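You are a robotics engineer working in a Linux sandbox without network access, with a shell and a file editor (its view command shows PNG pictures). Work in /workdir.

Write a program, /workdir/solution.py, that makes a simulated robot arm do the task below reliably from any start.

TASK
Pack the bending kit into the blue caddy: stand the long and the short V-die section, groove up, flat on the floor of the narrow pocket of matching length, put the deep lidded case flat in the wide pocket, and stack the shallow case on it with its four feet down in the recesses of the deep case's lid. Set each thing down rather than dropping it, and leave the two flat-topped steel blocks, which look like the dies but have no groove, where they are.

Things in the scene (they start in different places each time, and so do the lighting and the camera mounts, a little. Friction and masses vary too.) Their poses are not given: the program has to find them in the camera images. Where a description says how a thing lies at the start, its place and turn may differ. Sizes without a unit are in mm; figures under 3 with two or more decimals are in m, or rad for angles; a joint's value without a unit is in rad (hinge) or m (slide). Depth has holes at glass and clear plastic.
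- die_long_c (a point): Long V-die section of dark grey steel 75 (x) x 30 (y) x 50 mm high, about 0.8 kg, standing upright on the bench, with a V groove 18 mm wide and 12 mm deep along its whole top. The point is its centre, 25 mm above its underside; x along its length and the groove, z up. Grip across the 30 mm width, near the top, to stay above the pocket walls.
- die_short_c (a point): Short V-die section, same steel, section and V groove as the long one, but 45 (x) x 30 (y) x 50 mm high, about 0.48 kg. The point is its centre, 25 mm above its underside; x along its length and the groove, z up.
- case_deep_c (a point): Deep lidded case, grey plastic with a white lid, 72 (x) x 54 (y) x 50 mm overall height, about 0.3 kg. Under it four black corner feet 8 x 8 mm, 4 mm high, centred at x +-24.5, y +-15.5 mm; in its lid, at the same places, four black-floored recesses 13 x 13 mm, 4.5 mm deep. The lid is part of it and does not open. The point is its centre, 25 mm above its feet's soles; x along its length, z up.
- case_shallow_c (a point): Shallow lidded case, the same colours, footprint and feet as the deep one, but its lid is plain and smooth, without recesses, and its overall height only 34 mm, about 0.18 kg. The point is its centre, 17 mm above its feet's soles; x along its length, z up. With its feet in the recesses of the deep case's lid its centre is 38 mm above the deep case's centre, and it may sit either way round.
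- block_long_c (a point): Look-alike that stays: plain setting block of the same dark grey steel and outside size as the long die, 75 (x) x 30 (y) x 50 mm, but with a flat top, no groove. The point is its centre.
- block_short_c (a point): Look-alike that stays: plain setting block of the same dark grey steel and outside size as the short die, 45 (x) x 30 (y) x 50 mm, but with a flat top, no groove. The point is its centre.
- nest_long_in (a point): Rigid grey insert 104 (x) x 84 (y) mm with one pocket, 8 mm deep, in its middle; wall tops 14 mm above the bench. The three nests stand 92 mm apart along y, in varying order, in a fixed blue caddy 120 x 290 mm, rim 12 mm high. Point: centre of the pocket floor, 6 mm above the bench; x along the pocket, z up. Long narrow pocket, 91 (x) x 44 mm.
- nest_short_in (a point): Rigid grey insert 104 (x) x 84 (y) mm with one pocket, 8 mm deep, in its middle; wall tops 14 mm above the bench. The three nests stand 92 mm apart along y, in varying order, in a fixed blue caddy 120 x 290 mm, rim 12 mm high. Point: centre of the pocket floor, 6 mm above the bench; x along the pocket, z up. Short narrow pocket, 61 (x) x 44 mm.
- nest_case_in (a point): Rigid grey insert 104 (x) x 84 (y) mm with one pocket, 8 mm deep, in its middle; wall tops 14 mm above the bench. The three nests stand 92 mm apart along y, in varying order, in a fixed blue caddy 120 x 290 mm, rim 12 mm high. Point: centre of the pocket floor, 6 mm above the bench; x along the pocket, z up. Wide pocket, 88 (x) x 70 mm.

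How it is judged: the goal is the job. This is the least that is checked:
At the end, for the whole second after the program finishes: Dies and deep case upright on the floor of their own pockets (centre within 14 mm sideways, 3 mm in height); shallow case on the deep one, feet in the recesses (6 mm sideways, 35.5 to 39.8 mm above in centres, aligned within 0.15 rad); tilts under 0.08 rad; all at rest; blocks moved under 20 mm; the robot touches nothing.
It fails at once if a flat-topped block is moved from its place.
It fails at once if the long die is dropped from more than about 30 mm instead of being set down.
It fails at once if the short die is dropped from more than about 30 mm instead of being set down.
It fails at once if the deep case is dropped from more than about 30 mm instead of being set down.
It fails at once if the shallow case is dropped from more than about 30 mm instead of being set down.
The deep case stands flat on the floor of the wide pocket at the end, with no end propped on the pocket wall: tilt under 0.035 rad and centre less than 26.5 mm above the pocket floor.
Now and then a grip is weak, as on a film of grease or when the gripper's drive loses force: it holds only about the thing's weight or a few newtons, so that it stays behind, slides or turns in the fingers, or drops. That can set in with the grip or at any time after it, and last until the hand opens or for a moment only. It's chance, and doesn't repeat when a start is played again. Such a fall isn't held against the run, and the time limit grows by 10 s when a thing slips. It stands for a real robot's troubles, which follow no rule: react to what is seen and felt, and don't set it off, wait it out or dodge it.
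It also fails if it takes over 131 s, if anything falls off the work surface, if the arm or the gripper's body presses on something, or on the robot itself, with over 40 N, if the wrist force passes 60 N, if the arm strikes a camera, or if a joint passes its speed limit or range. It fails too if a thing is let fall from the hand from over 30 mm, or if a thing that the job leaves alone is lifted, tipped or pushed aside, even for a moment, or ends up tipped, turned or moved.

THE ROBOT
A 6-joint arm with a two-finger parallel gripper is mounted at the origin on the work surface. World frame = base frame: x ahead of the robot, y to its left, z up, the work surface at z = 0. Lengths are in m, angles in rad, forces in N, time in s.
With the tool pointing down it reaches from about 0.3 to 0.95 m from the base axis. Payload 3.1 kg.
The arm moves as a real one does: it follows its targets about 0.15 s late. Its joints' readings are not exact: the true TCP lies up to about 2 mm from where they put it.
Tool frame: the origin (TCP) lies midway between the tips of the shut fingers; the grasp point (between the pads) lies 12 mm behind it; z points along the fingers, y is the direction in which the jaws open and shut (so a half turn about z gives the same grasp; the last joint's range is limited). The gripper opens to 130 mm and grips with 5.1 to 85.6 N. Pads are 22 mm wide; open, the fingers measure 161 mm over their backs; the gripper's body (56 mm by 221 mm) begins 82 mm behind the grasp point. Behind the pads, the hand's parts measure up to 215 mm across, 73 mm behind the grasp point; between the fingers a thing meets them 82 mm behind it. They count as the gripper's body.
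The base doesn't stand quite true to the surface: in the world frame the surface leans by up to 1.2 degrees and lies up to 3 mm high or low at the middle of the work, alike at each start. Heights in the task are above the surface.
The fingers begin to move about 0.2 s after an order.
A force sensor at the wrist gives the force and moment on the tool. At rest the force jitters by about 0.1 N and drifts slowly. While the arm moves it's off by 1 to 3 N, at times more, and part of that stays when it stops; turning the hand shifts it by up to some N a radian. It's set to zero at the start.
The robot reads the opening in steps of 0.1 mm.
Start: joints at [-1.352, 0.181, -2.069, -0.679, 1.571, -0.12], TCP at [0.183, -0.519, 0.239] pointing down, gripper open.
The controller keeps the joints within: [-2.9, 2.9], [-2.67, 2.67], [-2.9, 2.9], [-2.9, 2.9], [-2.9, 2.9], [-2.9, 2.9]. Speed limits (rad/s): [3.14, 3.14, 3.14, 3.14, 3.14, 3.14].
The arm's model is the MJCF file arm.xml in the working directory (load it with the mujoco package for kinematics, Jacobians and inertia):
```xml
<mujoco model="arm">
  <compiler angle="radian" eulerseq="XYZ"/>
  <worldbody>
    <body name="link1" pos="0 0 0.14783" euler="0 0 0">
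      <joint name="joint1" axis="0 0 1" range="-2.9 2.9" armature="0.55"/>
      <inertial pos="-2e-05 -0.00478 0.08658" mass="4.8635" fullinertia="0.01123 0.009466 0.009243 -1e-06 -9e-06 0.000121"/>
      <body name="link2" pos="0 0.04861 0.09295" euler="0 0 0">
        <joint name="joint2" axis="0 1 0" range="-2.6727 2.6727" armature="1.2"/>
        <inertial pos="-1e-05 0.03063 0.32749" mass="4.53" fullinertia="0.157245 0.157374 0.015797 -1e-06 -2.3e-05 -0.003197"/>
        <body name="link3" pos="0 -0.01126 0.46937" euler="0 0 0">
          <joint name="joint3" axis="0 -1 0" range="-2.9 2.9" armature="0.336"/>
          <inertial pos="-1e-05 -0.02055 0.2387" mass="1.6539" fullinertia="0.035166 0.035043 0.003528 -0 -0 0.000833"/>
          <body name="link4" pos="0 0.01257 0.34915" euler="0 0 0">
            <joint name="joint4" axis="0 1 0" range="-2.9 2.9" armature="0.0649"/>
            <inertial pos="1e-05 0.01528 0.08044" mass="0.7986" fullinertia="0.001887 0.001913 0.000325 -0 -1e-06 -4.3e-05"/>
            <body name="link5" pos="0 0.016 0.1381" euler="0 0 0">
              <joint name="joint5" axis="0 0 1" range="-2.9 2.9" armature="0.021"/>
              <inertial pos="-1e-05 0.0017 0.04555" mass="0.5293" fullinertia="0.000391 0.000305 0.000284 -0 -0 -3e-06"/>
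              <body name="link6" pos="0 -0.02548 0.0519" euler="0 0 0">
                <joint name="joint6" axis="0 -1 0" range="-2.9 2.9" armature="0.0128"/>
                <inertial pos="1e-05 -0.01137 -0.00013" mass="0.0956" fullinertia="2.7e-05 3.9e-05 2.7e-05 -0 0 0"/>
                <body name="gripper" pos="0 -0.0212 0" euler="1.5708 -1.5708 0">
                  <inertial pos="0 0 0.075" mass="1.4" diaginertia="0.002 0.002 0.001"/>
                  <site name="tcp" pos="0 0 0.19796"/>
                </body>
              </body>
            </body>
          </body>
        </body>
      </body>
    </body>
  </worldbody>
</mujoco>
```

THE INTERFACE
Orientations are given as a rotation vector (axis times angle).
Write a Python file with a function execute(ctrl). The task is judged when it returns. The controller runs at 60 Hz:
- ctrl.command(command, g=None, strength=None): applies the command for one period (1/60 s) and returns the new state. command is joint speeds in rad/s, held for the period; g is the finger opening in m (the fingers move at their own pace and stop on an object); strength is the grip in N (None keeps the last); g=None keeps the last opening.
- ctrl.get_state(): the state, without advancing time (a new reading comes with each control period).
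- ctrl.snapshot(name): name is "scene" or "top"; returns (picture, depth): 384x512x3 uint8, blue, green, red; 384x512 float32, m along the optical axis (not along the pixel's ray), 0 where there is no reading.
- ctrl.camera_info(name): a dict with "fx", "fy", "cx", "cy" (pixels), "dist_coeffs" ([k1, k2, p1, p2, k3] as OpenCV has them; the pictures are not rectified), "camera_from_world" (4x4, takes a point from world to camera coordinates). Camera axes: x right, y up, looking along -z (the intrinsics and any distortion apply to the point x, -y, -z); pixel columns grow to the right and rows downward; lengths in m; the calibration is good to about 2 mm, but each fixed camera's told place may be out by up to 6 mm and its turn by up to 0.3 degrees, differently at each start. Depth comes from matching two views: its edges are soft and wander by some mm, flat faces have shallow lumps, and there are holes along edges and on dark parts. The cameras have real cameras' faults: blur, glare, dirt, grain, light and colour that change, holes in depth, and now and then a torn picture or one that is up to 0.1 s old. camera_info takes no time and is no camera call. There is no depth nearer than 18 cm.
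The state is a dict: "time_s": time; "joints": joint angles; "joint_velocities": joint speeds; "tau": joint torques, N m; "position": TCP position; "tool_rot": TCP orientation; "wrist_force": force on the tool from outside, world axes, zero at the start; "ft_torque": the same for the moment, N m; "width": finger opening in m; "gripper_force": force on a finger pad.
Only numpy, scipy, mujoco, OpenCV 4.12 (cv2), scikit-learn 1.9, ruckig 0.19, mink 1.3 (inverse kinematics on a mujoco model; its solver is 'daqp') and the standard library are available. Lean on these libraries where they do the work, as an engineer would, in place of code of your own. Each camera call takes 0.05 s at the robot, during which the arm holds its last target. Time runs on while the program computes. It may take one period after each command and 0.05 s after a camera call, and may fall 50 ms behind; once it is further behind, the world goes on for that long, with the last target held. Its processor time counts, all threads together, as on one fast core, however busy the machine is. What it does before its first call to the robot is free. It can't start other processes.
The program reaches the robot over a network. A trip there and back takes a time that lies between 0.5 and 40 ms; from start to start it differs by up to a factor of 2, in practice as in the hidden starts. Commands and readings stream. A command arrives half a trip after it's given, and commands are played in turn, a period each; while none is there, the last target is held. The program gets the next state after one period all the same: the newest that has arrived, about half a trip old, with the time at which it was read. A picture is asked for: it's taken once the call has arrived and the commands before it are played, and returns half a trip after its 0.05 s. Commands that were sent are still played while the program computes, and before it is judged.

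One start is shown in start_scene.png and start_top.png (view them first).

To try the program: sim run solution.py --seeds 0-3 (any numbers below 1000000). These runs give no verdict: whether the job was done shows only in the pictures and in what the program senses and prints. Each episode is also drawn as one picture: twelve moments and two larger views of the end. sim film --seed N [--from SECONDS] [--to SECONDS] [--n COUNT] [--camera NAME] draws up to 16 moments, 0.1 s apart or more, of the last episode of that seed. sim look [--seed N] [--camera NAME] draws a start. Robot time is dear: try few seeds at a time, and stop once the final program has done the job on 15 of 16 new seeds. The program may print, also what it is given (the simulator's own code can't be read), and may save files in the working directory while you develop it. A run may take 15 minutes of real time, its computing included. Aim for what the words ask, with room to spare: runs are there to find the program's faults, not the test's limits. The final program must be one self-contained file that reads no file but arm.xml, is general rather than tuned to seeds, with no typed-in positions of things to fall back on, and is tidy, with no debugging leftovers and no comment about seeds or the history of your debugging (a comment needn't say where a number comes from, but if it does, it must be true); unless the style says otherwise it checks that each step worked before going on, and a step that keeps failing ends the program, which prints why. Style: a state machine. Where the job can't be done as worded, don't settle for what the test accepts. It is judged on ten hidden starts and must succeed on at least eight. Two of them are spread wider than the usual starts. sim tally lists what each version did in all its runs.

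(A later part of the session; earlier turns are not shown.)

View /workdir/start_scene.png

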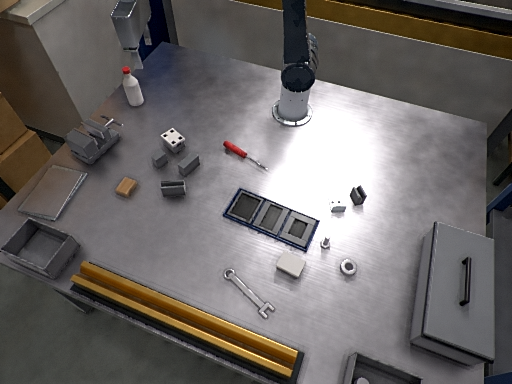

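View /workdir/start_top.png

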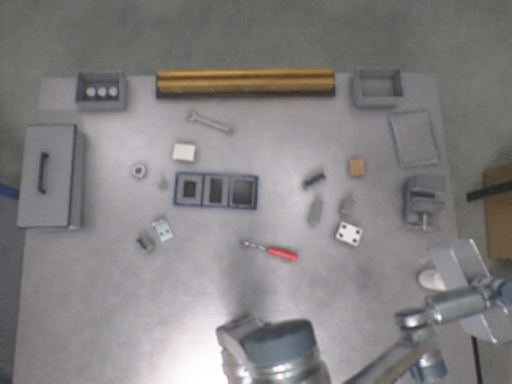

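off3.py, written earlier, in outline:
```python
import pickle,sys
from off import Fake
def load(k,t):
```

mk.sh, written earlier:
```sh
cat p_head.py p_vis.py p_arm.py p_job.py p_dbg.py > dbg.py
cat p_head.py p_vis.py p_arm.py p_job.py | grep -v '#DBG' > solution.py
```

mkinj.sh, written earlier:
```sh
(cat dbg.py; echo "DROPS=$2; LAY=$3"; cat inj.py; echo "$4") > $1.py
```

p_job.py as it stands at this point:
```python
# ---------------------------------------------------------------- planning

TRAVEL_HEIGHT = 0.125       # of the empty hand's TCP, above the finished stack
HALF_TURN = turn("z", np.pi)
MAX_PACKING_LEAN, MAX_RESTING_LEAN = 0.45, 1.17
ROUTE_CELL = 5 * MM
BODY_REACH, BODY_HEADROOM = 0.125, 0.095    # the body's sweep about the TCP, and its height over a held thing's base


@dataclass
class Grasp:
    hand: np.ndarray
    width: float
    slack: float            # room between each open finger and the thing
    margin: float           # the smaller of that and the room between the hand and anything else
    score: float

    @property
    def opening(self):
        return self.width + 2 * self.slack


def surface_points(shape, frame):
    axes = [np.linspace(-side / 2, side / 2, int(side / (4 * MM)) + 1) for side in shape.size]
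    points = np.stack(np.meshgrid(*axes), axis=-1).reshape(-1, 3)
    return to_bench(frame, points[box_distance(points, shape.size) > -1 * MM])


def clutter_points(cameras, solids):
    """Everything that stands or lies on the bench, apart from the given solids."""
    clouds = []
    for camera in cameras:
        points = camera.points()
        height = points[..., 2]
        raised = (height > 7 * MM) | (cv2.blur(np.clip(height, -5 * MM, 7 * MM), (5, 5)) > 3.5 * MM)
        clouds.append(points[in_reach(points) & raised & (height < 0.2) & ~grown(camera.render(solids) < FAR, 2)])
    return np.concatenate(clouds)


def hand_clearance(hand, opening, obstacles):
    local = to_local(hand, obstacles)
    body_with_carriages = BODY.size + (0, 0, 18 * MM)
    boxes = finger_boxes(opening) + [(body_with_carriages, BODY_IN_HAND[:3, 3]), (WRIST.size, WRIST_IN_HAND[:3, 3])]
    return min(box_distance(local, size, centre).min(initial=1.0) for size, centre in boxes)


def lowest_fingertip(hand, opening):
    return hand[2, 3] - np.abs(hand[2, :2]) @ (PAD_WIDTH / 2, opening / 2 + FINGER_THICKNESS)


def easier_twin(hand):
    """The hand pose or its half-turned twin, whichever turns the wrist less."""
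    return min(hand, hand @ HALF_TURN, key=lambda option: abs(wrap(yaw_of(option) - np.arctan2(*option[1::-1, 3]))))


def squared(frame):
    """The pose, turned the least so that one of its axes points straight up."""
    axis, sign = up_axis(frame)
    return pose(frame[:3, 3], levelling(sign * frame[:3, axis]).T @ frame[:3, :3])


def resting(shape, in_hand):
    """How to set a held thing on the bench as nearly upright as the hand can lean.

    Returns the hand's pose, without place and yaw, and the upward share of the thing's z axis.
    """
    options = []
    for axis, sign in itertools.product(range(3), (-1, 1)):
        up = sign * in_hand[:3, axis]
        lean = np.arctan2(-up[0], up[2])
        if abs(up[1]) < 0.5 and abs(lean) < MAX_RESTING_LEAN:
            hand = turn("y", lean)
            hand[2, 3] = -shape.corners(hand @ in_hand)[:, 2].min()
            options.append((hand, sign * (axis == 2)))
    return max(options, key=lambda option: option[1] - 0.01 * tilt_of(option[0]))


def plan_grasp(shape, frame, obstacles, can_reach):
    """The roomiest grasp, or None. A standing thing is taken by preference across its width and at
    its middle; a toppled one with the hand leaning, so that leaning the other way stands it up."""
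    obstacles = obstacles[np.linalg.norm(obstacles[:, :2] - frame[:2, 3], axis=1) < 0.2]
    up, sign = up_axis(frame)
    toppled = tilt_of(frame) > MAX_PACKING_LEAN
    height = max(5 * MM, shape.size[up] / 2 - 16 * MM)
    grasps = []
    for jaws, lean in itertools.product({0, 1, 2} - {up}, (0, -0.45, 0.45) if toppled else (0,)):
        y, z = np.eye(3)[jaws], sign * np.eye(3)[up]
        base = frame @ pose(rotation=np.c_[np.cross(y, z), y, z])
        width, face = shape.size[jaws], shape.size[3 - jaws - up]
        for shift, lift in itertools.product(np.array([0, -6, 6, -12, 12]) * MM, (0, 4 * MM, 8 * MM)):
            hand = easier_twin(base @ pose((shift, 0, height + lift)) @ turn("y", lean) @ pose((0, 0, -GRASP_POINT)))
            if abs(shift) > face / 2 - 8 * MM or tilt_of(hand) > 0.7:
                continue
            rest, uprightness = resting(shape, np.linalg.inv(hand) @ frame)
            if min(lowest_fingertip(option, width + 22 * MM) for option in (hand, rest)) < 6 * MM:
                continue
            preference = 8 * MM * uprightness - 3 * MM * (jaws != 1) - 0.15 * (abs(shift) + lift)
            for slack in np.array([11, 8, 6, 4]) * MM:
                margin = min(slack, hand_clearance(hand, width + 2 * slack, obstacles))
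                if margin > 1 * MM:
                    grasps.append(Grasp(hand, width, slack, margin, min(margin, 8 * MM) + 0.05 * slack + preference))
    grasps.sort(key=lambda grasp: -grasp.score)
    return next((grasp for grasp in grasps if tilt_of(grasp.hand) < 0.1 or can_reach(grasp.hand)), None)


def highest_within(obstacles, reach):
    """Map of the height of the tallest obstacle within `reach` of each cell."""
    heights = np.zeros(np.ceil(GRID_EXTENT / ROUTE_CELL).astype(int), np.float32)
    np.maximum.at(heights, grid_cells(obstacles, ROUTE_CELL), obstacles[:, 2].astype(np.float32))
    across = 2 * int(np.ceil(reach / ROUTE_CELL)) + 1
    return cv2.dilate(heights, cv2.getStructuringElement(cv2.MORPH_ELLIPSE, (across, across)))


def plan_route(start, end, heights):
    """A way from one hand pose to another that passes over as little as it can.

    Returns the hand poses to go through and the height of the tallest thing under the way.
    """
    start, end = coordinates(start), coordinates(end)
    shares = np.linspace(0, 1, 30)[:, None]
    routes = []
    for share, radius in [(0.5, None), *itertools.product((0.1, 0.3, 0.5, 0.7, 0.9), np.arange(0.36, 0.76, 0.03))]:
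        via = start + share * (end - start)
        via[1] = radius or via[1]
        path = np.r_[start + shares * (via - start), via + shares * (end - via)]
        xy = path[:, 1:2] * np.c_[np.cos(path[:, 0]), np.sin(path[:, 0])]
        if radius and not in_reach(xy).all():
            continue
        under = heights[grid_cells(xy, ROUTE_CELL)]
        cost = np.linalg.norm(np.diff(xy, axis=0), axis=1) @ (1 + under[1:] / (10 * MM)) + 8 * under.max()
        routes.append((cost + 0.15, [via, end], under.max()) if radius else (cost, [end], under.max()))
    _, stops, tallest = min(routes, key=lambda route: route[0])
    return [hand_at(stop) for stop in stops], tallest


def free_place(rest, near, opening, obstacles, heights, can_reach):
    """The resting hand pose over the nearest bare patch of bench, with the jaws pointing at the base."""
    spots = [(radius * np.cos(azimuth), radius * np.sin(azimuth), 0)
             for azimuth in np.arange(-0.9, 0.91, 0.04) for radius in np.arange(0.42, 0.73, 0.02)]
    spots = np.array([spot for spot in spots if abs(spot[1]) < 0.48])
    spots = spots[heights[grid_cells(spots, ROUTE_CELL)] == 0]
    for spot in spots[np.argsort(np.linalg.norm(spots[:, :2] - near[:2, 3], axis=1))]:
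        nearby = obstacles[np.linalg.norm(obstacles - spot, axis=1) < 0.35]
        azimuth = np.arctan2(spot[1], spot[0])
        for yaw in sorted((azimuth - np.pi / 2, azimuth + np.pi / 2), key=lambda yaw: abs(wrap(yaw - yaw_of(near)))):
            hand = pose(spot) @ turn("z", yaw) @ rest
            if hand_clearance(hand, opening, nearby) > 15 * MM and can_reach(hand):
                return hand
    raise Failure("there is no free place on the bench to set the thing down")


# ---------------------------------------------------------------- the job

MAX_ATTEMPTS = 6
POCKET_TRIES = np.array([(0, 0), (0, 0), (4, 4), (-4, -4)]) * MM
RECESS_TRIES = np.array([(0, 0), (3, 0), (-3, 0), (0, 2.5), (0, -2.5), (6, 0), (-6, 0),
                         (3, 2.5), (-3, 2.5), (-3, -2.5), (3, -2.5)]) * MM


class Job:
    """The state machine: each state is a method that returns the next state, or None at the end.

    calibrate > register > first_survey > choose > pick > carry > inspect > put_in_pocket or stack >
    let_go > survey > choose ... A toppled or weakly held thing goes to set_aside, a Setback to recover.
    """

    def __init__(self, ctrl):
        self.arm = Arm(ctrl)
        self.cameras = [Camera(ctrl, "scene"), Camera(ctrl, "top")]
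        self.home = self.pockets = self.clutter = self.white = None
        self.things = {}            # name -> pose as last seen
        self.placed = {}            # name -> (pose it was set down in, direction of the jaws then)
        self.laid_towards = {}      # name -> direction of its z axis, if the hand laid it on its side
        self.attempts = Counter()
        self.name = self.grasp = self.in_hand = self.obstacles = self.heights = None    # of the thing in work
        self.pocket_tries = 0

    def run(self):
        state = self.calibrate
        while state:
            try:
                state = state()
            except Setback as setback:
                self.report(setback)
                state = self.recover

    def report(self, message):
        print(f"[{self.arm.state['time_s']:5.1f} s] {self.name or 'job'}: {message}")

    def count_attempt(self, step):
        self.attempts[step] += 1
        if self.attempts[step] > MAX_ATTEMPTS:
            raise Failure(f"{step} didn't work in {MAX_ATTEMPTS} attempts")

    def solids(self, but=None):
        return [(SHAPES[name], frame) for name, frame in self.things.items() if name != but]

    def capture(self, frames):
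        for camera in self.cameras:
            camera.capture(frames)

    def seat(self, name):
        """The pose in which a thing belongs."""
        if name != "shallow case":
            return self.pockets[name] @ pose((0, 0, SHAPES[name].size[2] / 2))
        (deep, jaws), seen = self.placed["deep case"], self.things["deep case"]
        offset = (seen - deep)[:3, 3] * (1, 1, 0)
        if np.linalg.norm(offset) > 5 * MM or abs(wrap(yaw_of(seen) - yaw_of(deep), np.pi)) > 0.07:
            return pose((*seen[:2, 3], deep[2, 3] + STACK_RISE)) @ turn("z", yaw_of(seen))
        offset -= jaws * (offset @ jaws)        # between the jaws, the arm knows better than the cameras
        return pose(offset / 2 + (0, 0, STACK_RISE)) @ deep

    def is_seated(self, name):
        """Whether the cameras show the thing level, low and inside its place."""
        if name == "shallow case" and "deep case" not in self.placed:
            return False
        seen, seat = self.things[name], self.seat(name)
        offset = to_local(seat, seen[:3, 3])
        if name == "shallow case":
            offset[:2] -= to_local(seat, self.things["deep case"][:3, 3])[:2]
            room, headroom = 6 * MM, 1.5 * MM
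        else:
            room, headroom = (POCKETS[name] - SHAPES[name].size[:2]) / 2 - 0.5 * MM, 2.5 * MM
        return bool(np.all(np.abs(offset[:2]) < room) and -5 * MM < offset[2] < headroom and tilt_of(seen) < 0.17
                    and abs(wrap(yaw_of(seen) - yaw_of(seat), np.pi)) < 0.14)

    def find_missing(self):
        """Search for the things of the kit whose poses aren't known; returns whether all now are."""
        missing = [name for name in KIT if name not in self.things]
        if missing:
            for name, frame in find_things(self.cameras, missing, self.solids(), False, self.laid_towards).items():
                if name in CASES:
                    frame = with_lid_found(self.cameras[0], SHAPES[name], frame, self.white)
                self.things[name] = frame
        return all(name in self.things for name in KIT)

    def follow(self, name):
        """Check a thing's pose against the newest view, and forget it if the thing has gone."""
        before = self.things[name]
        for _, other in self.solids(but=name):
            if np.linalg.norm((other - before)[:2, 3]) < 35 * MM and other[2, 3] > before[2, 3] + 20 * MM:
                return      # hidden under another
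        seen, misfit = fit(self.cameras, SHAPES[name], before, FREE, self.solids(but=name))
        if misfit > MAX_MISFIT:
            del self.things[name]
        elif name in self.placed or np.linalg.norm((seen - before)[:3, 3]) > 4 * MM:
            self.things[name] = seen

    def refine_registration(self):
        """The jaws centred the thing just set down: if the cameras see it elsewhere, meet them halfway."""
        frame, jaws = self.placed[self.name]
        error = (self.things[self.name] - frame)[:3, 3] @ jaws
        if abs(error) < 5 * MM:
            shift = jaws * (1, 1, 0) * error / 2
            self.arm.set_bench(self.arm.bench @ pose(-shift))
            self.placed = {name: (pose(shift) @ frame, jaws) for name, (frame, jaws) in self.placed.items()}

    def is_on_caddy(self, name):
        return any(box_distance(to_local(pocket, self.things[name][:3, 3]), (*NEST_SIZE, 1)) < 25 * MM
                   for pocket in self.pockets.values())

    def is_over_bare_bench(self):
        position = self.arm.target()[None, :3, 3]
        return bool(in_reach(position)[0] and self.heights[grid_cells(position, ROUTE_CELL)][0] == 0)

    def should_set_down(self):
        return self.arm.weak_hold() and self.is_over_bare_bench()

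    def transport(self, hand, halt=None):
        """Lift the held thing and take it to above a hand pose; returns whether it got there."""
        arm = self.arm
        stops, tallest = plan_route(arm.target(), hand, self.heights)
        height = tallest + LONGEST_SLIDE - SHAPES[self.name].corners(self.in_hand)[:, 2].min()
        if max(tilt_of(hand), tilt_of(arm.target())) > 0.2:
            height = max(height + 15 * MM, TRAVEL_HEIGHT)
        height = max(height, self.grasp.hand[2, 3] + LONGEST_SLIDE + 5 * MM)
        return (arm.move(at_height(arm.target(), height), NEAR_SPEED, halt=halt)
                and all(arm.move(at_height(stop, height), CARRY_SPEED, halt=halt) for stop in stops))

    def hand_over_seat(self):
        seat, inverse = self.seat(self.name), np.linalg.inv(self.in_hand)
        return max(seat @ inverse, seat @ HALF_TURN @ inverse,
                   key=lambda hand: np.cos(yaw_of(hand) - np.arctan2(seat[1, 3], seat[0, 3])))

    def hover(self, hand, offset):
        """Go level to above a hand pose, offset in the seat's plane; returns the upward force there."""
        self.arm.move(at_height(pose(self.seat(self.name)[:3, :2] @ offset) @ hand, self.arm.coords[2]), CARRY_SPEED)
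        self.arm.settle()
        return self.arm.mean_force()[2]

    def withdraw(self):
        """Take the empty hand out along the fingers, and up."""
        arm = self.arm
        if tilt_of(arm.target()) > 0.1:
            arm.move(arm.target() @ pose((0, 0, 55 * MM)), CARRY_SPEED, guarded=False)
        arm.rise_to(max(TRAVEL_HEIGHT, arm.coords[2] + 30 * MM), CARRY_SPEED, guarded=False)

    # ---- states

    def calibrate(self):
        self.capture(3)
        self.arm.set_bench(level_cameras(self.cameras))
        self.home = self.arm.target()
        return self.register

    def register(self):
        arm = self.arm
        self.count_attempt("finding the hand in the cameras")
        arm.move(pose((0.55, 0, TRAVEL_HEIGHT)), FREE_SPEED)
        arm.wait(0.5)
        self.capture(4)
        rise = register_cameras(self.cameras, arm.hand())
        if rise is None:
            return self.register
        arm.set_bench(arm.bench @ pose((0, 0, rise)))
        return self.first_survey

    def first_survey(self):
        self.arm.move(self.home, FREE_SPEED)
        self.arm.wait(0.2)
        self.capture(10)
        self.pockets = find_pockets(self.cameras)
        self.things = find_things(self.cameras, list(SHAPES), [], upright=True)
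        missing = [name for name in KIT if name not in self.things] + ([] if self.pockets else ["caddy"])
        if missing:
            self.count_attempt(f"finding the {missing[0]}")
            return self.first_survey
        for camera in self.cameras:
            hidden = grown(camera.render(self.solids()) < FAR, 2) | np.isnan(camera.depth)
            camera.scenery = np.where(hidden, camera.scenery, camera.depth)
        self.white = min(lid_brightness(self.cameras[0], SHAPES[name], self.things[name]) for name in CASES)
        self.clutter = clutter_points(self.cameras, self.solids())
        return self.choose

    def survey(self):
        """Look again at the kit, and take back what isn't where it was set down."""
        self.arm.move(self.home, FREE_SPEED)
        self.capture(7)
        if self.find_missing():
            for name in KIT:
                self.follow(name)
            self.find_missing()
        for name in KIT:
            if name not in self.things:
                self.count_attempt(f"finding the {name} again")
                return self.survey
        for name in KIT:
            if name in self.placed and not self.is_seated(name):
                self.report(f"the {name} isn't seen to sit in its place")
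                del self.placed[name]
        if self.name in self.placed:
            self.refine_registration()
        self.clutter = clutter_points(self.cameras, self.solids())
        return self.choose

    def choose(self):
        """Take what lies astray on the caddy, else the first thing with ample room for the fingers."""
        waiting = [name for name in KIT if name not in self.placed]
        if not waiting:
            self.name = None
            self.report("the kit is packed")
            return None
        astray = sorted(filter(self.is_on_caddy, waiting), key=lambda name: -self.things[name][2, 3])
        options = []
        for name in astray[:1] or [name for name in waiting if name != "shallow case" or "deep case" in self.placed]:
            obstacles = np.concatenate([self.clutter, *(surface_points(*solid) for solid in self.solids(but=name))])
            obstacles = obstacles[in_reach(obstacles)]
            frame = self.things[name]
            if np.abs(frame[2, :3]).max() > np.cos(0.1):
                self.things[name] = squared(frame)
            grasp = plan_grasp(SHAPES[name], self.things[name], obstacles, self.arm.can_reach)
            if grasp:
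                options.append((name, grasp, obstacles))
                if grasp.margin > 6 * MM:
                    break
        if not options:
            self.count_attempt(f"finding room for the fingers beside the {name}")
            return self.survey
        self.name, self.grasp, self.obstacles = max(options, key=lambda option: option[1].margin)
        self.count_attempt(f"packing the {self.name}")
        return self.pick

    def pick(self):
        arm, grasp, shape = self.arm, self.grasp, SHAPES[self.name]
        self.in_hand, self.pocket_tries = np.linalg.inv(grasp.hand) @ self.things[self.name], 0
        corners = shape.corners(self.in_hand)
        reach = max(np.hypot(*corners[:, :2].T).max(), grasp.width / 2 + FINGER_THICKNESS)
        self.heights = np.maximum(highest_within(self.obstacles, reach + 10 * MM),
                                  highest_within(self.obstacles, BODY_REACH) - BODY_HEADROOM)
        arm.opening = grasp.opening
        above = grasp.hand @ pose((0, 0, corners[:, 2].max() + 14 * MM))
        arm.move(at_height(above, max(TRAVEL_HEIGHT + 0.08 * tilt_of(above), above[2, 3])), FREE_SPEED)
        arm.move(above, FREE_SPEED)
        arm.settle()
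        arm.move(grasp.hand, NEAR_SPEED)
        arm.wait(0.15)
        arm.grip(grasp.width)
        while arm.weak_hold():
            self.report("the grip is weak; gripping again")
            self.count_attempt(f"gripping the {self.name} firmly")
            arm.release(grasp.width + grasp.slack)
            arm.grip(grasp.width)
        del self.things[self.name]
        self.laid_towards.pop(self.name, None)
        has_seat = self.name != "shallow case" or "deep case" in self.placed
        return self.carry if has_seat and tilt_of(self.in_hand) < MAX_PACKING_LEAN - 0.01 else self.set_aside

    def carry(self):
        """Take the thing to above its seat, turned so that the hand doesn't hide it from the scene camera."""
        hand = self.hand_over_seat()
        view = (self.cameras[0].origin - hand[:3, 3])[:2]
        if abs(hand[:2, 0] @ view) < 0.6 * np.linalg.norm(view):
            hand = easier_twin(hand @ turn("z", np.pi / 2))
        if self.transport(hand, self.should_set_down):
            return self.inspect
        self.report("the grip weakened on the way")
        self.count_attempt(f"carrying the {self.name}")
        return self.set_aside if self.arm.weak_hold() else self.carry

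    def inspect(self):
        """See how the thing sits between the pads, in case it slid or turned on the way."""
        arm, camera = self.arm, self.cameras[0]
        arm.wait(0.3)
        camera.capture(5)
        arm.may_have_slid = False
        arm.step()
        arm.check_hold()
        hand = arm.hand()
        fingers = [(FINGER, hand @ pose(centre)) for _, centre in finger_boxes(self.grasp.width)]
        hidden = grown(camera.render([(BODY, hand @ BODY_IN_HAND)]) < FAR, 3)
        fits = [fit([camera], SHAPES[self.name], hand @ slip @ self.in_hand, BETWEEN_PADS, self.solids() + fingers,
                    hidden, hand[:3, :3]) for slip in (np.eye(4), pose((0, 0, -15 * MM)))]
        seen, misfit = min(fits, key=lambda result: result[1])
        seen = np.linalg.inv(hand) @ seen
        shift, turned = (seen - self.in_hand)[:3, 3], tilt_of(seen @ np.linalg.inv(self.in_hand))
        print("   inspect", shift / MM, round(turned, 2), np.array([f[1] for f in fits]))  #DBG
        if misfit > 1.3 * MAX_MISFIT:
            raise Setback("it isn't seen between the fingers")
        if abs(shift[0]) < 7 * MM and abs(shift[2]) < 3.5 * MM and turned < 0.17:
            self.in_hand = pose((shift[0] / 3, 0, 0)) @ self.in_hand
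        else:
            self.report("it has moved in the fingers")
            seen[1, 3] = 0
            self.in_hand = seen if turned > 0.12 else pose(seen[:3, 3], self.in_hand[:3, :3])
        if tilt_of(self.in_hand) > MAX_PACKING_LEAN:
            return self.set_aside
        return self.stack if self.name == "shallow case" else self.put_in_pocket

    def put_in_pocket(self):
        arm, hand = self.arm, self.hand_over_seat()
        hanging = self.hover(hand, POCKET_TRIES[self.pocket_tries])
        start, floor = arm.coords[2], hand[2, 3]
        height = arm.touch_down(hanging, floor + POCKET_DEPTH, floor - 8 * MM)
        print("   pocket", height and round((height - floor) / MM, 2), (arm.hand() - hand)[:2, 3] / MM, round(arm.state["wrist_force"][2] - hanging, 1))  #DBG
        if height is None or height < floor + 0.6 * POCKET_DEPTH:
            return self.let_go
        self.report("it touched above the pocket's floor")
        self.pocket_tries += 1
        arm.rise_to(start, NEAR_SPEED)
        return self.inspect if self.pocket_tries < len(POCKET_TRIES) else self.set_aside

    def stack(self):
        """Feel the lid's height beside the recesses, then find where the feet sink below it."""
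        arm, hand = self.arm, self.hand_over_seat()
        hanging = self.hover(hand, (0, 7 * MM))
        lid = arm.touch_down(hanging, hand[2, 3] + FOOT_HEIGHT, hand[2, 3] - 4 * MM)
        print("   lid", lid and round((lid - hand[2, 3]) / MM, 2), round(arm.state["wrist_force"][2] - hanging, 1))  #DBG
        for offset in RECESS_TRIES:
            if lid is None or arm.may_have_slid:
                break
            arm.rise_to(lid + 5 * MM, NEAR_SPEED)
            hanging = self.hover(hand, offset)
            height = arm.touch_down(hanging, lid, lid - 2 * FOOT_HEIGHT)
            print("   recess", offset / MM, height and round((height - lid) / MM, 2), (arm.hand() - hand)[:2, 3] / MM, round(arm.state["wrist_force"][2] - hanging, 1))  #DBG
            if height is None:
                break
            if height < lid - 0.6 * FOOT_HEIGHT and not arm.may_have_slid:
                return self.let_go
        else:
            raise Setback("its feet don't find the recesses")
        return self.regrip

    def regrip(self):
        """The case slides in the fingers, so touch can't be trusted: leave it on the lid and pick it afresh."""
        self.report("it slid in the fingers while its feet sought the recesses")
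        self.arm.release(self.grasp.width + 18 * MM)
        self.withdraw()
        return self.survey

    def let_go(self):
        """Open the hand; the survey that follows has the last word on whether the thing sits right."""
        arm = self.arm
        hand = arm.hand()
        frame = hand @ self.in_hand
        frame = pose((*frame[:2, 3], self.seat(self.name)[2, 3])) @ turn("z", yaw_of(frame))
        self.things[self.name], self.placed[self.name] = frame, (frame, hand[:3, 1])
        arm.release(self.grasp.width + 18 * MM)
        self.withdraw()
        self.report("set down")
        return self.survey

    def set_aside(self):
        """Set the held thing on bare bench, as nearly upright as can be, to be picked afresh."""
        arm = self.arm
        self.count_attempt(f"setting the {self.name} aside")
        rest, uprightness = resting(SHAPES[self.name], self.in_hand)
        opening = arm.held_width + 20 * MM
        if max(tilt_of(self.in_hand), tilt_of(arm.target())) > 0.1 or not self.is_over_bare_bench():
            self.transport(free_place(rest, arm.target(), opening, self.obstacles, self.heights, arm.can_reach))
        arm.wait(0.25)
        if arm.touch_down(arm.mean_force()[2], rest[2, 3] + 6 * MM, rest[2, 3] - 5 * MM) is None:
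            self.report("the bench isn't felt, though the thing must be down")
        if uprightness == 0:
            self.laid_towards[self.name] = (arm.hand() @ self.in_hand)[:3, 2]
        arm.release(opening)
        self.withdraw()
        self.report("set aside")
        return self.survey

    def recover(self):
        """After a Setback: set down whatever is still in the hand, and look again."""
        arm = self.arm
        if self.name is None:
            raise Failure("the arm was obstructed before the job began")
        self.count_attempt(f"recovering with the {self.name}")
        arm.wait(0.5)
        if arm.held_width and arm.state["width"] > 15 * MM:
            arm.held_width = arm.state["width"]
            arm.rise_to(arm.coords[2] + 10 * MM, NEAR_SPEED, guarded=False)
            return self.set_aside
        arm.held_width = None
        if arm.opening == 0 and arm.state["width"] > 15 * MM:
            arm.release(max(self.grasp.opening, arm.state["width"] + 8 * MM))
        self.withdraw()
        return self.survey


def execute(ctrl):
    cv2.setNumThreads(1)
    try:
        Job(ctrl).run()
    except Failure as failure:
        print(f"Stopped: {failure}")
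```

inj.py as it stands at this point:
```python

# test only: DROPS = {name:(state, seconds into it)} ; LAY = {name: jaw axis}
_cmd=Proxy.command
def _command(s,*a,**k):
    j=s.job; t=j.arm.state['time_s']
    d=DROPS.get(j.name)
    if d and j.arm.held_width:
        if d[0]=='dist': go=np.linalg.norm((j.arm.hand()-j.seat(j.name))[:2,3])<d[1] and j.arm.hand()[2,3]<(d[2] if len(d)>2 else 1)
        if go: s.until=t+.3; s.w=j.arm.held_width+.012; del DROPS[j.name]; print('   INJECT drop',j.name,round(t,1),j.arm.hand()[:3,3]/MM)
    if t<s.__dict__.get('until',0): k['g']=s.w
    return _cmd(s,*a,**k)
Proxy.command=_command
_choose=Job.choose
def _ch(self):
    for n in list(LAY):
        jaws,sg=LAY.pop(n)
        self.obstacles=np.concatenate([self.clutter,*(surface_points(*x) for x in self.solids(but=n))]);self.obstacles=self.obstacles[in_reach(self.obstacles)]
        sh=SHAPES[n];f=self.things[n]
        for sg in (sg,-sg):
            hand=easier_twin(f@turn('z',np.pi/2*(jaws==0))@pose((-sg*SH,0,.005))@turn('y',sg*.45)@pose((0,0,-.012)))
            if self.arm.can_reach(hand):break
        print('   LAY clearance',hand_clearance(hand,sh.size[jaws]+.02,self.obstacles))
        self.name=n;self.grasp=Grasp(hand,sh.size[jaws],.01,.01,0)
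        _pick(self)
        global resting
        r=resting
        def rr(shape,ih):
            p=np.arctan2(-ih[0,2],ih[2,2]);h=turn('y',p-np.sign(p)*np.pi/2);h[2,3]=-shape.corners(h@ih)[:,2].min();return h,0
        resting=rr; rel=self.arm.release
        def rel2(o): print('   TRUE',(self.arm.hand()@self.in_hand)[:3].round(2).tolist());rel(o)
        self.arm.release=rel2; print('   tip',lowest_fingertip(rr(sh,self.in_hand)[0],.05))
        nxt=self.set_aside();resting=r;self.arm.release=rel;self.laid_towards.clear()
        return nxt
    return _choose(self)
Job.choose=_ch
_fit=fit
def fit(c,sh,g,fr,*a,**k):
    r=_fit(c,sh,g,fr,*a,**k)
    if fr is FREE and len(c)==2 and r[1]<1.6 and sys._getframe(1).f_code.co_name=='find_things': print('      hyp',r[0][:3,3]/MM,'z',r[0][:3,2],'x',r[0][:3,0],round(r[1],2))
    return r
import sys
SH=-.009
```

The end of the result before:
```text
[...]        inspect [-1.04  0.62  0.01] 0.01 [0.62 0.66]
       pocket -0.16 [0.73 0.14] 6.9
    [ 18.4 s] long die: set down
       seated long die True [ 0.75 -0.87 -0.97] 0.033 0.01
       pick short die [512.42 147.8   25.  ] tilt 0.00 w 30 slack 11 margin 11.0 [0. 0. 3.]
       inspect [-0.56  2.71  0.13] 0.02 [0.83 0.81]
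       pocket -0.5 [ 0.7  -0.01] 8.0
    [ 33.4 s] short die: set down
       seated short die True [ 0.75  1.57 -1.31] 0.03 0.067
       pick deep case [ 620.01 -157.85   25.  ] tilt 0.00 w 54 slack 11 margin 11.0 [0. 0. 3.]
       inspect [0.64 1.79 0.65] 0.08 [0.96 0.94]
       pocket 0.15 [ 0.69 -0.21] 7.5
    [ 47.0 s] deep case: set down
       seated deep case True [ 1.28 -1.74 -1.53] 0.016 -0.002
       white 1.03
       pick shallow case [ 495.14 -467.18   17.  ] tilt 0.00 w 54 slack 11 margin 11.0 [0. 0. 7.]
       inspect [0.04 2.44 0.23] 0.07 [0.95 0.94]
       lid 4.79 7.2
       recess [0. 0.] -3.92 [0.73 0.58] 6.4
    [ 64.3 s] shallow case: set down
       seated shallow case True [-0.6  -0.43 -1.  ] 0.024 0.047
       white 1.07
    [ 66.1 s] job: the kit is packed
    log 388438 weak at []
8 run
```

```bash
cd /workdir; python - <<'E'
s=open('p_job.py').read()
s=s.replace('''        arm.may_have_slid = False
        arm.step()''','''        noticeable_turn = 0.12 if arm.may_have_slid else 0.2
        arm.may_have_slid = False
        arm.step()''')
s=s.replace("abs(shift[2]) < 3.5 * MM and turned < 0.17:","-3.5 * MM < shift[2] < 7 * MM and turned < noticeable_turn:").replace("seen if turned > 0.12 else","seen if turned > noticeable_turn else")
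open('p_job.py','w').write(s)
s=open('inj.py').read()
s=s.replace("if go: s.until=t+.3;","if go: s.until=t+(d[3] if len(d)>3 else .3); s.mode=len(d)>3;").replace("k['g']=s.w\n","\n        if s.mode: k['strength']=5.1; s.until=s.until if j.arm.held_width else 0\n        else: k['g']=s.w\n")
open('inj.py','w').write(s)
E
sh mk.sh
sh mkinj.sh ia "{'short die':('dist',.12)}" "{}"
sh mkinj.sh ib "{'deep case':('dist',.15),'shallow case':('dist',.03)}" "{}"
sh mkinj.sh ic "{'long die':('dist',.18,1,9),'shallow case':('dist',.02,.075,9)}" "{}"
sh mkinj.sh id "{'long die':('dist',.08,1,.35),'short die':('dist',.005,.05,9)}" "{}"
(sim run ia.py --seeds 110; sim run ib.py --seeds 111; sim run ic.py --seeds 112;  sim run id.py --seeds 113) > out.txt;  grep -v "register\|printed\|inspect \[ *-\?[0-2]\.\|white" out.txt
```

```text
seed 110: ran (98.09 s, 2.48 s of it while the program computed)
  peaks (forces smoothed over 0.04 s; joint_speed as a share of its limit): {'wrist_N': 8.91, 'joint_speed': 0.46}
       pick long die [ 308.26 -365.19   25.  ] tilt 0.00 w 30 slack 11 margin 11.0 [0. 0. 3.]
       pocket 1.09 [ 0.62 -0.16] 8.5
    [ 18.5 s] long die: set down
       seated long die True [ 0.9   0.37 -1.2 ] 0.038 0.009
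       pick short die [344.79 292.67  25.  ] tilt 0.00 w 30 slack 11 margin 11.0 [0. 0. 3.]
       INJECT drop short die 29.0 [401.11  72.63 100.36]
    [ 30.1 s] short die: it slipped out of the fingers
          hyp [506.25  11.55  25.67] z [ 0.04  0.97 -0.24] x [-1.    0.04 -0.03] 0.85
          hyp [506.21  11.43  25.61] z [-0.05 -0.98  0.2 ] x [-1.    0.04 -0.02] 0.88
          hyp [506.85  11.67  25.54] z [ 1.   -0.06  0.02] x [ 0.07  0.97 -0.21] 1.23
          hyp [505.51  11.77  25.46] z [-1.    0.05 -0.05] x [ 0.06  0.98 -0.18] 1.21
          hyp [506.1   11.6   25.65] z [ 0.05  0.97 -0.24] x [-1.    0.04 -0.03] 0.87
          hyp [506.17  11.2   25.77] z [-0.07 -0.98  0.18] x [-1.    0.06 -0.03] 0.89
          hyp [506.57  11.45  25.65] z [ 1.   -0.07  0.02] x [ 0.07  0.98 -0.2 ] 1.21
          hyp [505.58  11.51  25.59] z [-1.    0.06 -0.06] x [ 0.07  0.98 -0.2 ] 1.21
       pick short die [506.17  11.2   25.77] tilt 1.39 w 45 slack 8 margin 7.7 [-5.65 -0.    0.29]
    [ 47.6 s] short die: set aside
          hyp [ 487.76 -110.55   24.31] z [-0.04 -0.06  1.  ] x [-0.98  0.2  -0.02] 0.99
          hyp [ 487.73 -110.72   20.12] z [ 0.06  0.08 -0.99] x [-0.98  0.21 -0.05] 1.07
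          hyp [ 488.38 -111.13   22.49] z [ 0.98 -0.19  0.03] x [-0.05 -0.1   0.99] 1.23
          hyp [ 486.05 -110.91   22.02] z [-0.98  0.19 -0.03] x [-0.05 -0.08  1.  ] 1.18
       pick short die [ 487.76 -110.55   24.31] tilt 0.00 w 30 slack 11 margin 11.0 [-0.  0.  3.]
       pocket -0.64 [ 0.73 -0.05] 9.6
    [ 61.5 s] short die: set down
       seated short die True [ 1.39 -0.16 -0.57] 0.061 -0.018
       pick deep case [469.65 344.96  25.  ] tilt 0.00 w 54 slack 11 margin 11.0 [0. 0. 3.]
       pocket -0.45 [0.65 0.09] 7.7
    [ 75.6 s] deep case: set down
       seated deep case True [ 0.06  0.27 -0.95] 0.025 0.016
       pick shallow case [ 447.24 -443.26   17.  ] tilt 0.00 w 54 slack 11 margin 11.0 [0. 0. 7.]
       lid 4.43 7.7
       recess [0. 0.] -3.95 [0.21 0.46] 7.3
    [ 94.1 s] shallow case: set down
       seated shallow case True [-0.88 -0.03 -0.41] 0.022 -0.044
    [ 96.0 s] job: the kit is packed
    log 404211 weak at [29.3]
seed 110 drawn, picture: /workdir/pics/film_35_110.png
1 run
seed 111: ran (109.04 s, 3.81 s of it while the program computed)
  peaks (forces smoothed over 0.04 s; joint_speed as a share of its limit): {'wrist_N': 9.22, 'joint_speed': 0.72}
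       pick long die [370.24 375.01  25.  ] tilt 0.00 w 30 slack 11 margin 11.0 [0. 0. 3.]
       pocket 3.15 [ 0.37 -0.34] 7.2
    [ 19.8 s] long die: set down
       seated long die True [-0.57 -0.02 -0.92] 0.035 -0.0
       pick short die [461.1  167.25  25.  ] tilt 0.00 w 30 slack 11 margin 11.0 [0. 0. 3.]
    [ 26.7 s] short die: the grip is weak; gripping again
    [ 27.9 s] short die: the grip is weak; gripping again
       pocket -0.71 [ 0.49 -0.28] 5.7
    [ 36.3 s] short die: set down
          hyp [ 538.85 -122.57   25.76] z [ 0.06  0.13 -0.99] x [0.99 0.09 0.07] 1.52
          hyp [ 538.76 -122.22   30.47] z [-0.04 -0.05  1.  ] x [1.   0.09 0.05] 1.52
          hyp [ 537.03 -123.05   28.12] z [-0.99 -0.08 -0.07] x [-0.06 -0.1   0.99] 1.51
       seated short die True [-0.72  0.38 -0.53] 0.062 -0.005
       pick deep case [629.03 236.53  25.  ] tilt 0.00 w 54 slack 11 margin 11.0 [0. 0. 3.]
       INJECT drop deep case 45.5 [599.5   98.08  67.66]
    [ 46.1 s] deep case: it slipped out of the fingers
          hyp [565.88  79.6   24.33] z [0.07 0.99 0.11] x [-1.    0.07 -0.04] 1.2
          hyp [566.18  83.61  24.77] z [-0.07 -0.99 -0.11] x [-1.    0.07 -0.03] 1.19
          hyp [566.27  79.6   25.92] z [-0.03 -0.06  1.  ] x [-1.    0.05 -0.03] 1.52
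          hyp [565.84  79.75  30.1 ] z [ 0.03  0.04 -1.  ] x [-1.    0.07 -0.03] 1.54
       pick deep case [565.91  79.64  24.34] tilt 1.46 w 72 slack 11 margin 11.0 [ 4.78 -0.    2.1 ]
    [ 63.9 s] deep case: set aside
          hyp [591.22 105.84  28.11] z [ 0.   -0.02 -1.  ] x [ 0.98  0.2  -0.  ] 1.27
          hyp [591.15 105.94  24.14] z [-0.  0.  1.] x [0.98 0.2  0.  ] 1.27
          hyp [591.02 107.2   22.66] z [ 0.17 -0.99  0.01] x [ 0.99  0.17 -0.01] 1.6
          hyp [591.41 105.76  22.52] z [-0.17  0.97  0.14] x [ 0.98  0.17 -0.01] 1.54
       pick deep case [591.15 105.94  24.14] tilt 0.00 w 54 slack 11 margin 11.0 [ 0. -0.  3.]
       pocket -1.37 [ 0.57 -0.18] 7.6
    [ 78.4 s] deep case: set down
          hyp [ 538.99 -122.67   25.4 ] z [ 0.06  0.11 -0.99] x [0.99 0.1  0.07] 1.58
          hyp [ 537.44 -122.79   27.52] z [-0.99 -0.07 -0.1 ] x [-0.1  -0.11  0.99] 1.56
       seated deep case True [ 0.11 -1.36 -1.71] 0.003 0.002
       pick shallow case [ 451.09 -333.62   17.  ] tilt 0.00 w 54 slack 11 margin 11.0 [0. 0. 7.]
       INJECT drop shallow case 88.5 [508.14 -44.17  93.26]
    [ 89.2 s] shallow case: it slipped out of the fingers
          hyp [530.21 -29.46  72.16] z [ 0.05 -0.02 -1.  ] x [0.99 0.13 0.05] 1.4
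          hyp [530.52 -29.58  68.21] z [-0.03  0.03  1.  ] x [0.99 0.13 0.03] 1.39
          hyp [ 539.   -123.11   25.22] z [ 0.03  0.1  -0.99] x [0.99 0.12 0.04] 1.58
          hyp [ 538.86 -121.82   29.5 ] z [-0.05 -0.02  1.  ] x [1.   0.08 0.05] 1.6
          hyp [ 537.44 -122.86   27.86] z [-0.99 -0.08 -0.09] x [-0.08 -0.09  0.99] 1.55
       pick shallow case [530.41 -29.56  68.17] tilt 0.00 w 54 slack 11 margin 10.4 [0. 0. 7.]
       lid 2.96 6.3
       recess [0. 0.] -3.98 [0.25 0.18] 6.5
    [105.1 s] shallow case: set down
          hyp [ 539.08 -122.78   25.15] z [ 0.03  0.1  -0.99] x [1.   0.09 0.04] 1.6
          hyp [ 538.88 -121.7    30.23] z [-0.06 -0.01  1.  ] x [1.   0.07 0.06] 1.58
          hyp [ 537.43 -122.82   27.79] z [-0.99 -0.07 -0.1 ] x [-0.09 -0.1   0.99] 1.56
       seated shallow case True [ 0.24  0.26 -1.07] 0.04 0.011
    [106.6 s] job: the kit is packed
    log 418169 weak at [45.7, 88.7]
seed 111 drawn, picture: /workdir/pics/film_36_111.png
1 run
seed 112: ran (85.1 s, 1.27 s of it while the program computed)
  peaks (forces smoothed over 0.04 s; joint_speed as a share of its limit): {'wrist_N': 8.78, 'joint_speed': 0.47}
       pick long die [ 562.85 -421.87   25.  ] tilt 0.00 w 30 slack 11 margin 11.0 [0. 0. 3.]
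       INJECT drop long die 12.8 [ 580.62 -187.16   69.46]
       pocket 1.09 [ 0.65 -0.21] 7.6
    [ 20.5 s] long die: set down
       seated long die True [ 0.03  1.08 -0.76] 0.016 -0.0
       pick short die [552.28 351.42  25.  ] tilt 0.00 w 30 slack 11 margin 11.0 [0. 0. 3.]
       pocket -0.37 [ 0.59 -0.12] 7.6
    [ 37.1 s] short die: set down
       seated short die True [ 1.42  1.3  -0.61] 0.066 0.021
       pick deep case [410.89 202.56  25.  ] tilt 0.00 w 54 slack 11 margin 11.0 [0. 0. 3.]
       pocket -0.39 [ 0.55 -0.02] 6.7
    [ 51.4 s] deep case: set down
       seated deep case True [ 1.24 -0.15 -1.25] 0.017 -0.008
       pick shallow case [648.24 218.99  17.  ] tilt 0.00 w 54 slack 11 margin 11.0 [0. 0. 7.]
       INJECT drop shallow case 63.9 [515.72  43.8   74.22]
       lid 3.88 6.0
    [ 64.5 s] shallow case: it slid in the fingers while its feet sought the recesses
          hyp [515.57  43.3   72.61] z [0.01 0.01 1.  ] x [-0.96  0.28  0.01] 0.86
          hyp [515.67  43.32  76.64] z [-0.01 -0.01 -1.  ] x [-0.96  0.28  0.01] 0.86
       pick shallow case [515.62  43.29  72.64] tilt 0.00 w 54 slack 11 margin 11.0 [0. 0. 7.]
    [ 72.6 s] shallow case: the grip is weak; gripping again
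       lid 6.06 7.9
       recess [0. 0.] -3.95 [0.44 0.14] 7.3
    [ 81.4 s] shallow case: set down
       seated shallow case True [-1.1  -0.36 -0.57] 0.021 -0.012
    [ 83.0 s] job: the kit is packed
    log 429883 weak at [12.8, 63.9, 74.3]
seed 112 drawn, picture: /workdir/pics/film_37_112.png
1 run
seed 113: ran (70.53 s, 1.07 s of it while the program computed)
  peaks (forces smoothed over 0.04 s; joint_speed as a share of its limit): {'wrist_N': 8.74, 'joint_speed': 0.41}
       pick long die [631.64 267.43  25.  ] tilt 0.00 w 30 slack 11 margin 10.1 [0. 0. 3.]
       INJECT drop long die 14.6 [547.27 -65.68 100.08]
       pocket 0.99 [ 0.65 -0.1 ] 6.9
    [ 20.1 s] long die: set down
       seated long die True [ 0.74  2.02 -0.73] 0.073 -0.014
       pick short die [418.78 392.75  25.  ] tilt 0.00 w 30 slack 11 margin 11.0 [0. 0. 3.]
       INJECT drop short die 32.2 [468.35  73.2   49.97]
       pocket -0.24 [0.72 0.02] 8.8
    [ 35.0 s] short die: set down
       seated short die True [ 0.86  0.18 -1.93] 0.071 -0.003
       pick deep case [607.83 180.33  25.  ] tilt 0.00 w 54 slack 11 margin 11.0 [0. 0. 3.]
       pocket -0.08 [ 0.6  -0.12] 7.4
    [ 49.9 s] deep case: set down
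       seated deep case True [ 0.69 -0.79 -1.51] 0.006 -0.008
       pick shallow case [ 478.42 -319.88   17.  ] tilt 0.00 w 54 slack 11 margin 11.0 [0. 0. 7.]
       lid 3.77 7.4
       recess [0. 0.] -3.97 [0.14 0.23] 5.6
    [ 67.0 s] shallow case: set down
       seated shallow case True [-0.12  0.08 -0.94] 0.028 -0.005
    [ 68.5 s] job: the kit is packed
    log 439558 weak at [14.6, 32.2]
seed 113 drawn, picture: /workdir/pics/film_38_113.png
1 run
```

```bash
cd /workdir; grep -A8 "seed 111: ran" out.txt | head -9; cat > off5.py <<'E'
from off3 import *
r=[]
for t in (36.3,78.4):
  cams,T=load(418169,t)
  for n in ('long die','short die','deep case','long block','short block'):
    o=[(SHAPES[m],g) for m,g in T.items() if m!=n]
    R=[fit([c],SHAPES[n],T[n],FREE,o) for c in cams];print(n,[((a-T[n])[:3,3]*1000,round(b,2)) for a,b in R],fit(cams,SHAPES[n],T[n],FREE,o)[1])
  row=[]
  for c in cams:
    u,v=c.project(T['long die'][None,:3,3])[0].astype(int);w=np.s_[v-50:v+50,u-70:u+70]
    row+=[cv2.cvtColor(c.grey[w].astype('u1'),cv2.COLOR_GRAY2BGR),cv2.applyColorMap(np.clip(np.nan_to_num(c.points()[w][...,2])*4000+20,0,255).astype('u1'),cv2.COLORMAP_TURBO)]
    P=c.points();m=in_reach(P)&(abs(P[...,2])<.006);print(c.name,np.std(P[m][:,2]),np.isnan(c.depth[w]).mean())
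  r.append(np.hstack(row))
cv2.imwrite('o.png',cv2.resize(np.vstack(r),None,fx=3.4,fy=3.4,interpolation=cv2.INTER_NEAREST))
E
python off5.py
```

View /workdir/o.png

```text
seed 111: ran (109.04 s, 3.81 s of it while the program computed)
  peaks (forces smoothed over 0.04 s; joint_speed as a share of its limit): {'wrist_N': 9.22, 'joint_speed': 0.72}
  printed:
       register scene [4.44 1.92 0.73] 1.4088582932172107
       register top [-1.41  2.73  0.14] 1.5824883026692287
       pick long die [370.24 375.01  25.  ] tilt 0.00 w 30 slack 11 margin 11.0 [0. 0. 3.]
       inspect [-0.38  4.14 -3.5 ] 0.02 [0.91 0.89]
       pocket 3.15 [ 0.37 -0.34] 7.2
    [ 19.8 s] long die: set down
long die [(array([1.74, 3.41, 0.47]), np.float64(0.54)), (array([-0.55, -3.3 ,  0.74]), np.float64(0.63))] 1.437335783246536
short die [(array([-0.12,  3.36,  0.45]), np.float64(0.51)), (array([-2.57, -3.58, -0.86]), np.float64(0.59))] 1.5340259497978528
deep case [(array([-0.8 ,  1.75, -1.67]), np.float64(0.79)), (array([ 1.93, -3.76, -1.95]), np.float64(0.7))] 1.2334402044974515
long block [(array([ 1.81,  3.13, -0.4 ]), np.float64(0.62)), (array([-2.22, -3.45,  0.11]), np.float64(0.56))] 1.4445009553163095
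short block [(array([ 2.78,  4.23, -0.13]), np.float64(0.84)), (array([-0.52, -2.55, -1.48]), np.float64(0.53))] 1.3180101773778439
scene 0.0014757239 0.0
top 0.0016742198 0.0
long die [(array([1.1 , 3.02, 0.26]), np.float64(0.56)), (array([-0.6 , -3.5 ,  0.84]), np.float64(0.62))] 1.4447900599451657
short die [(array([1.36, 3.25, 1.4 ]), np.float64(0.54)), (array([-0.99, -3.98,  0.06]), np.float64(0.63))] 1.5785701999875001
deep case [(array([-0.12,  1.45, -1.1 ]), np.float64(0.8)), (array([-0.19, -4.08, -1.69]), np.float64(0.78))] 1.260967390379306
long block [(array([1.72, 3.12, 0.02]), np.float64(0.6)), (array([-1.93, -3.9 , -0.64]), np.float64(0.63))] 1.4975917937506873
short block [(array([2.72, 4.61, 0.36]), np.float64(0.9)), (array([-0.75, -1.88, -1.24]), np.float64(0.53))] 1.253009876382895
scene 0.0014559367 0.0
top 0.0016412456 0.0
```

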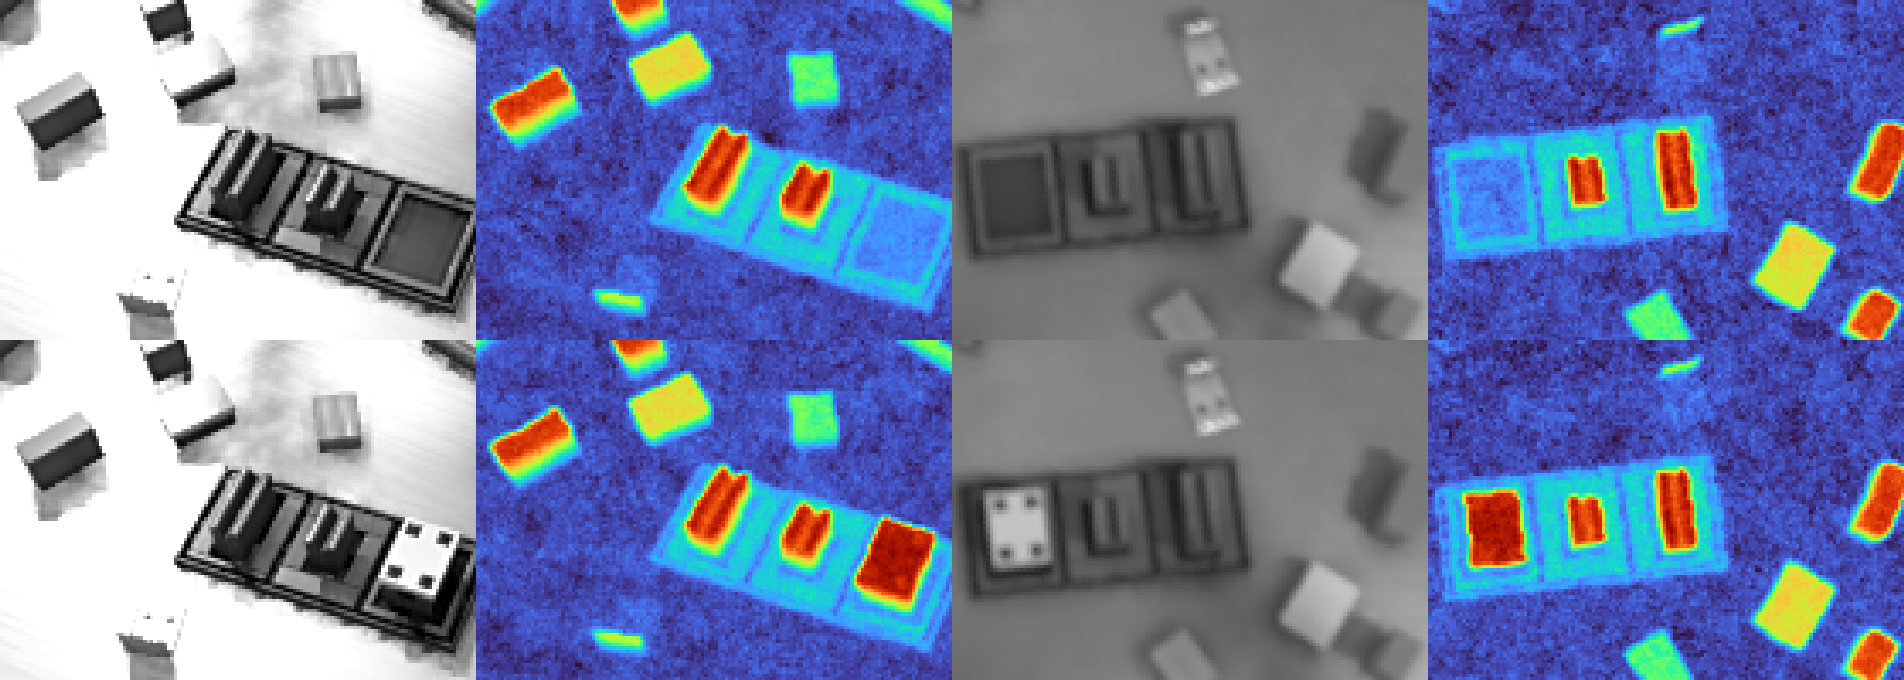

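```bash
cd /workdir; cat > off6.py <<'E'
from off3 import *
import glob
seen=set()
for fn in sorted(glob.glob('data/run*.pkl')):
    try:d=pickle.load(open(fn,'rb'))
    except Exception:continue
    V=d['views'];key=d['info']['top']['camera_from_world'].tobytes()
    if V[0][1]>.1 or key in seen or len(V)<7:continue
    seen.add(key)
    cams=[Camera(Fake(d),n) for n in('scene','top')];T=V[6][6]
    if len(T)<5:continue
    off=[];out=[]
    for i,c in enumerate(cams):
        v=V[4+i];c.mount(V[2+i][2]);c.depth=v[3];c.scenery=c.bench_depth();sh=(v[2]-V[2+i][2])[:3,3]
        c.mount(v[2])
        off.append(np.mean([(fit([c],SHAPES[n],f,SLIDE,[(SHAPES[m],g) for m,g in T.items() if m!=n])[0]-f)[:2,3] for n,f in T.items()],0)-sh[:2])
        v=V[2+i];c.mount(v[2]);c.depth=v[3];hand=v[5];body=hand@BODY_IN_HAND
        ig=grown((to_local(hand,c.points())[...,2]>.215)|(c.render([(WRIST,hand@WRIST_IN_HAND)])<FAR),3)
        o=[]
        for dy in(0,-.008,-.004,.004,.008):
            s,m=fit([c],BODY,pose((0,dy,0))@body,SHIFT,ignore=ig,steps=15);o.append(np.r_[(body-s)[:3,3]*1000,m])
        out.append(np.array(o))
    true=(off[1]-off[0])*1000;best=[o[o[:,3].argmin()] for o in out]
    print(fn[8:14],'single',(out[0][0]-out[1][0])[:2]-true,'multi',(best[0]-best[1])[:2]-true,'y',out[0][:,1],out[1][:,1],out[1][:,3])
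E
python off6.py
```

```text
283323 single [0.45 3.7 ] multi [0.94 4.59] y [4.14 4.25 4.37 3.98 4.29] [-2.93 -2.94 -2.96 -4.05 -3.83] [1.66 1.62 1.61 1.65 1.6 ]
283534 single [1.52 2.29] multi [1.55 3.92] y [0.98 0.88 1.11 0.9  0.97] [-7.33 -7.24 -6.92 -7.11 -8.84] [1.5  1.51 1.51 1.5  1.47]
283601 single [1.49 3.43] multi [1.69 5.61] y [1.03 1.18 1.17 0.63 0.85] [-0.48  0.19 -0.51 -2.5  -2.58] [1.53 1.55 1.52 1.5  1.51]
285402 single [1.4  2.26] multi [1.39 2.15] y [1.71 2.03 1.77 1.54 1.61] [-1.06  7.26 -1.4  -2.01 -1.98] [1.55 2.02 1.55 1.58 1.55]
344957 single [1.82 2.  ] multi [1.74 1.99] y [2.58 2.56 2.65 2.63 2.81] [ 0.36  0.08  1.16 -1.72 -1.39] [1.46 1.47 1.52 1.52 1.51]
378142 single [1.62 3.35] multi [1.58 5.5 ] y [0.33 0.51 0.8  0.33 0.2 ] [-1.75 -1.85  0.1  -4.23 -3.91] [1.53 1.52 1.57 1.55 1.52]
378190 single [1.54 2.86] multi [1.51 4.98] y [5.36 6.3  5.64 5.5  5.57] [-6.48 -4.52 -5.21 -6.56 -8.32] [1.61 1.72 1.67 1.59 1.58]
378603 single [1.1  1.72] multi [1.18 3.41] y [3.23 3.45 3.46 3.43 3.39] [-5.07 -3.81 -5.53 -4.8  -6.59] [1.59 1.66 1.61 1.59 1.55]
378799 single [1.13 4.95] multi [1.38 5.12] y [0.31 0.63 0.31 0.38 0.22] [4.19 6.11 4.33 4.09 2.58] [1.52 1.52 1.53 1.49 1.57]
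388286 single [3.83 2.21] multi [3.85 2.13] y [2.34 2.43 2.39 2.26 2.27] [-4.89 -4.   -4.31 -4.89 -6.99] [1.48 1.52 1.51 1.53 1.5 ]
388428 single [1.39 4.78] multi [1.24 2.44] y [3.16 3.58 3.98 3.28 2.95] [1.16 3.5  3.45 1.   1.11] [1.61 1.57 1.57 1.62 1.63]
388438 single [1.6  3.24] multi [1.6  3.04] y [5.26 5.26 5.01 5.19 5.06] [1.47 5.93 3.31 0.37 0.28] [1.73 1.92 1.77 1.75 1.75]
390215 single [2.84 3.85] multi [2.57 5.74] y [ 0.06  0.06  0.01  0.02 -0.04] [-2.21 -2.26 -2.34 -2.7  -4.14] [1.48 1.49 1.49 1.5  1.48]
404211 single [1.2  4.11] multi [1.22 3.55] y [0.68 0.54 0.59 0.53 0.25] [-1.65 -1.69 -1.61 -1.55 -1.52] [1.36 1.36 1.36 1.37 1.35]
418169 single [2.02 5.9 ] multi [2.06 5.8 ] y [1.92 1.97 1.77 2.28 1.82] [2.73 6.84 4.31 2.75 2.78] [1.58 1.68 1.61 1.59 1.59]
429883 single [1.48 2.84] multi [1.48 2.13] y [2.38 2.58 2.79 2.34 2.5 ] [-4.16 -3.15 -3.45 -4.27 -5.22] [1.53 1.52 1.52 1.56 1.52]
439558 single [0.66 3.84] multi [1.24 3.61] y [0.6  0.63 0.68 0.05 0.46] [-3.61 -3.34 -4.26 -4.93 -4.91] [1.54 1.5  1.54 1.53 1.51]
```

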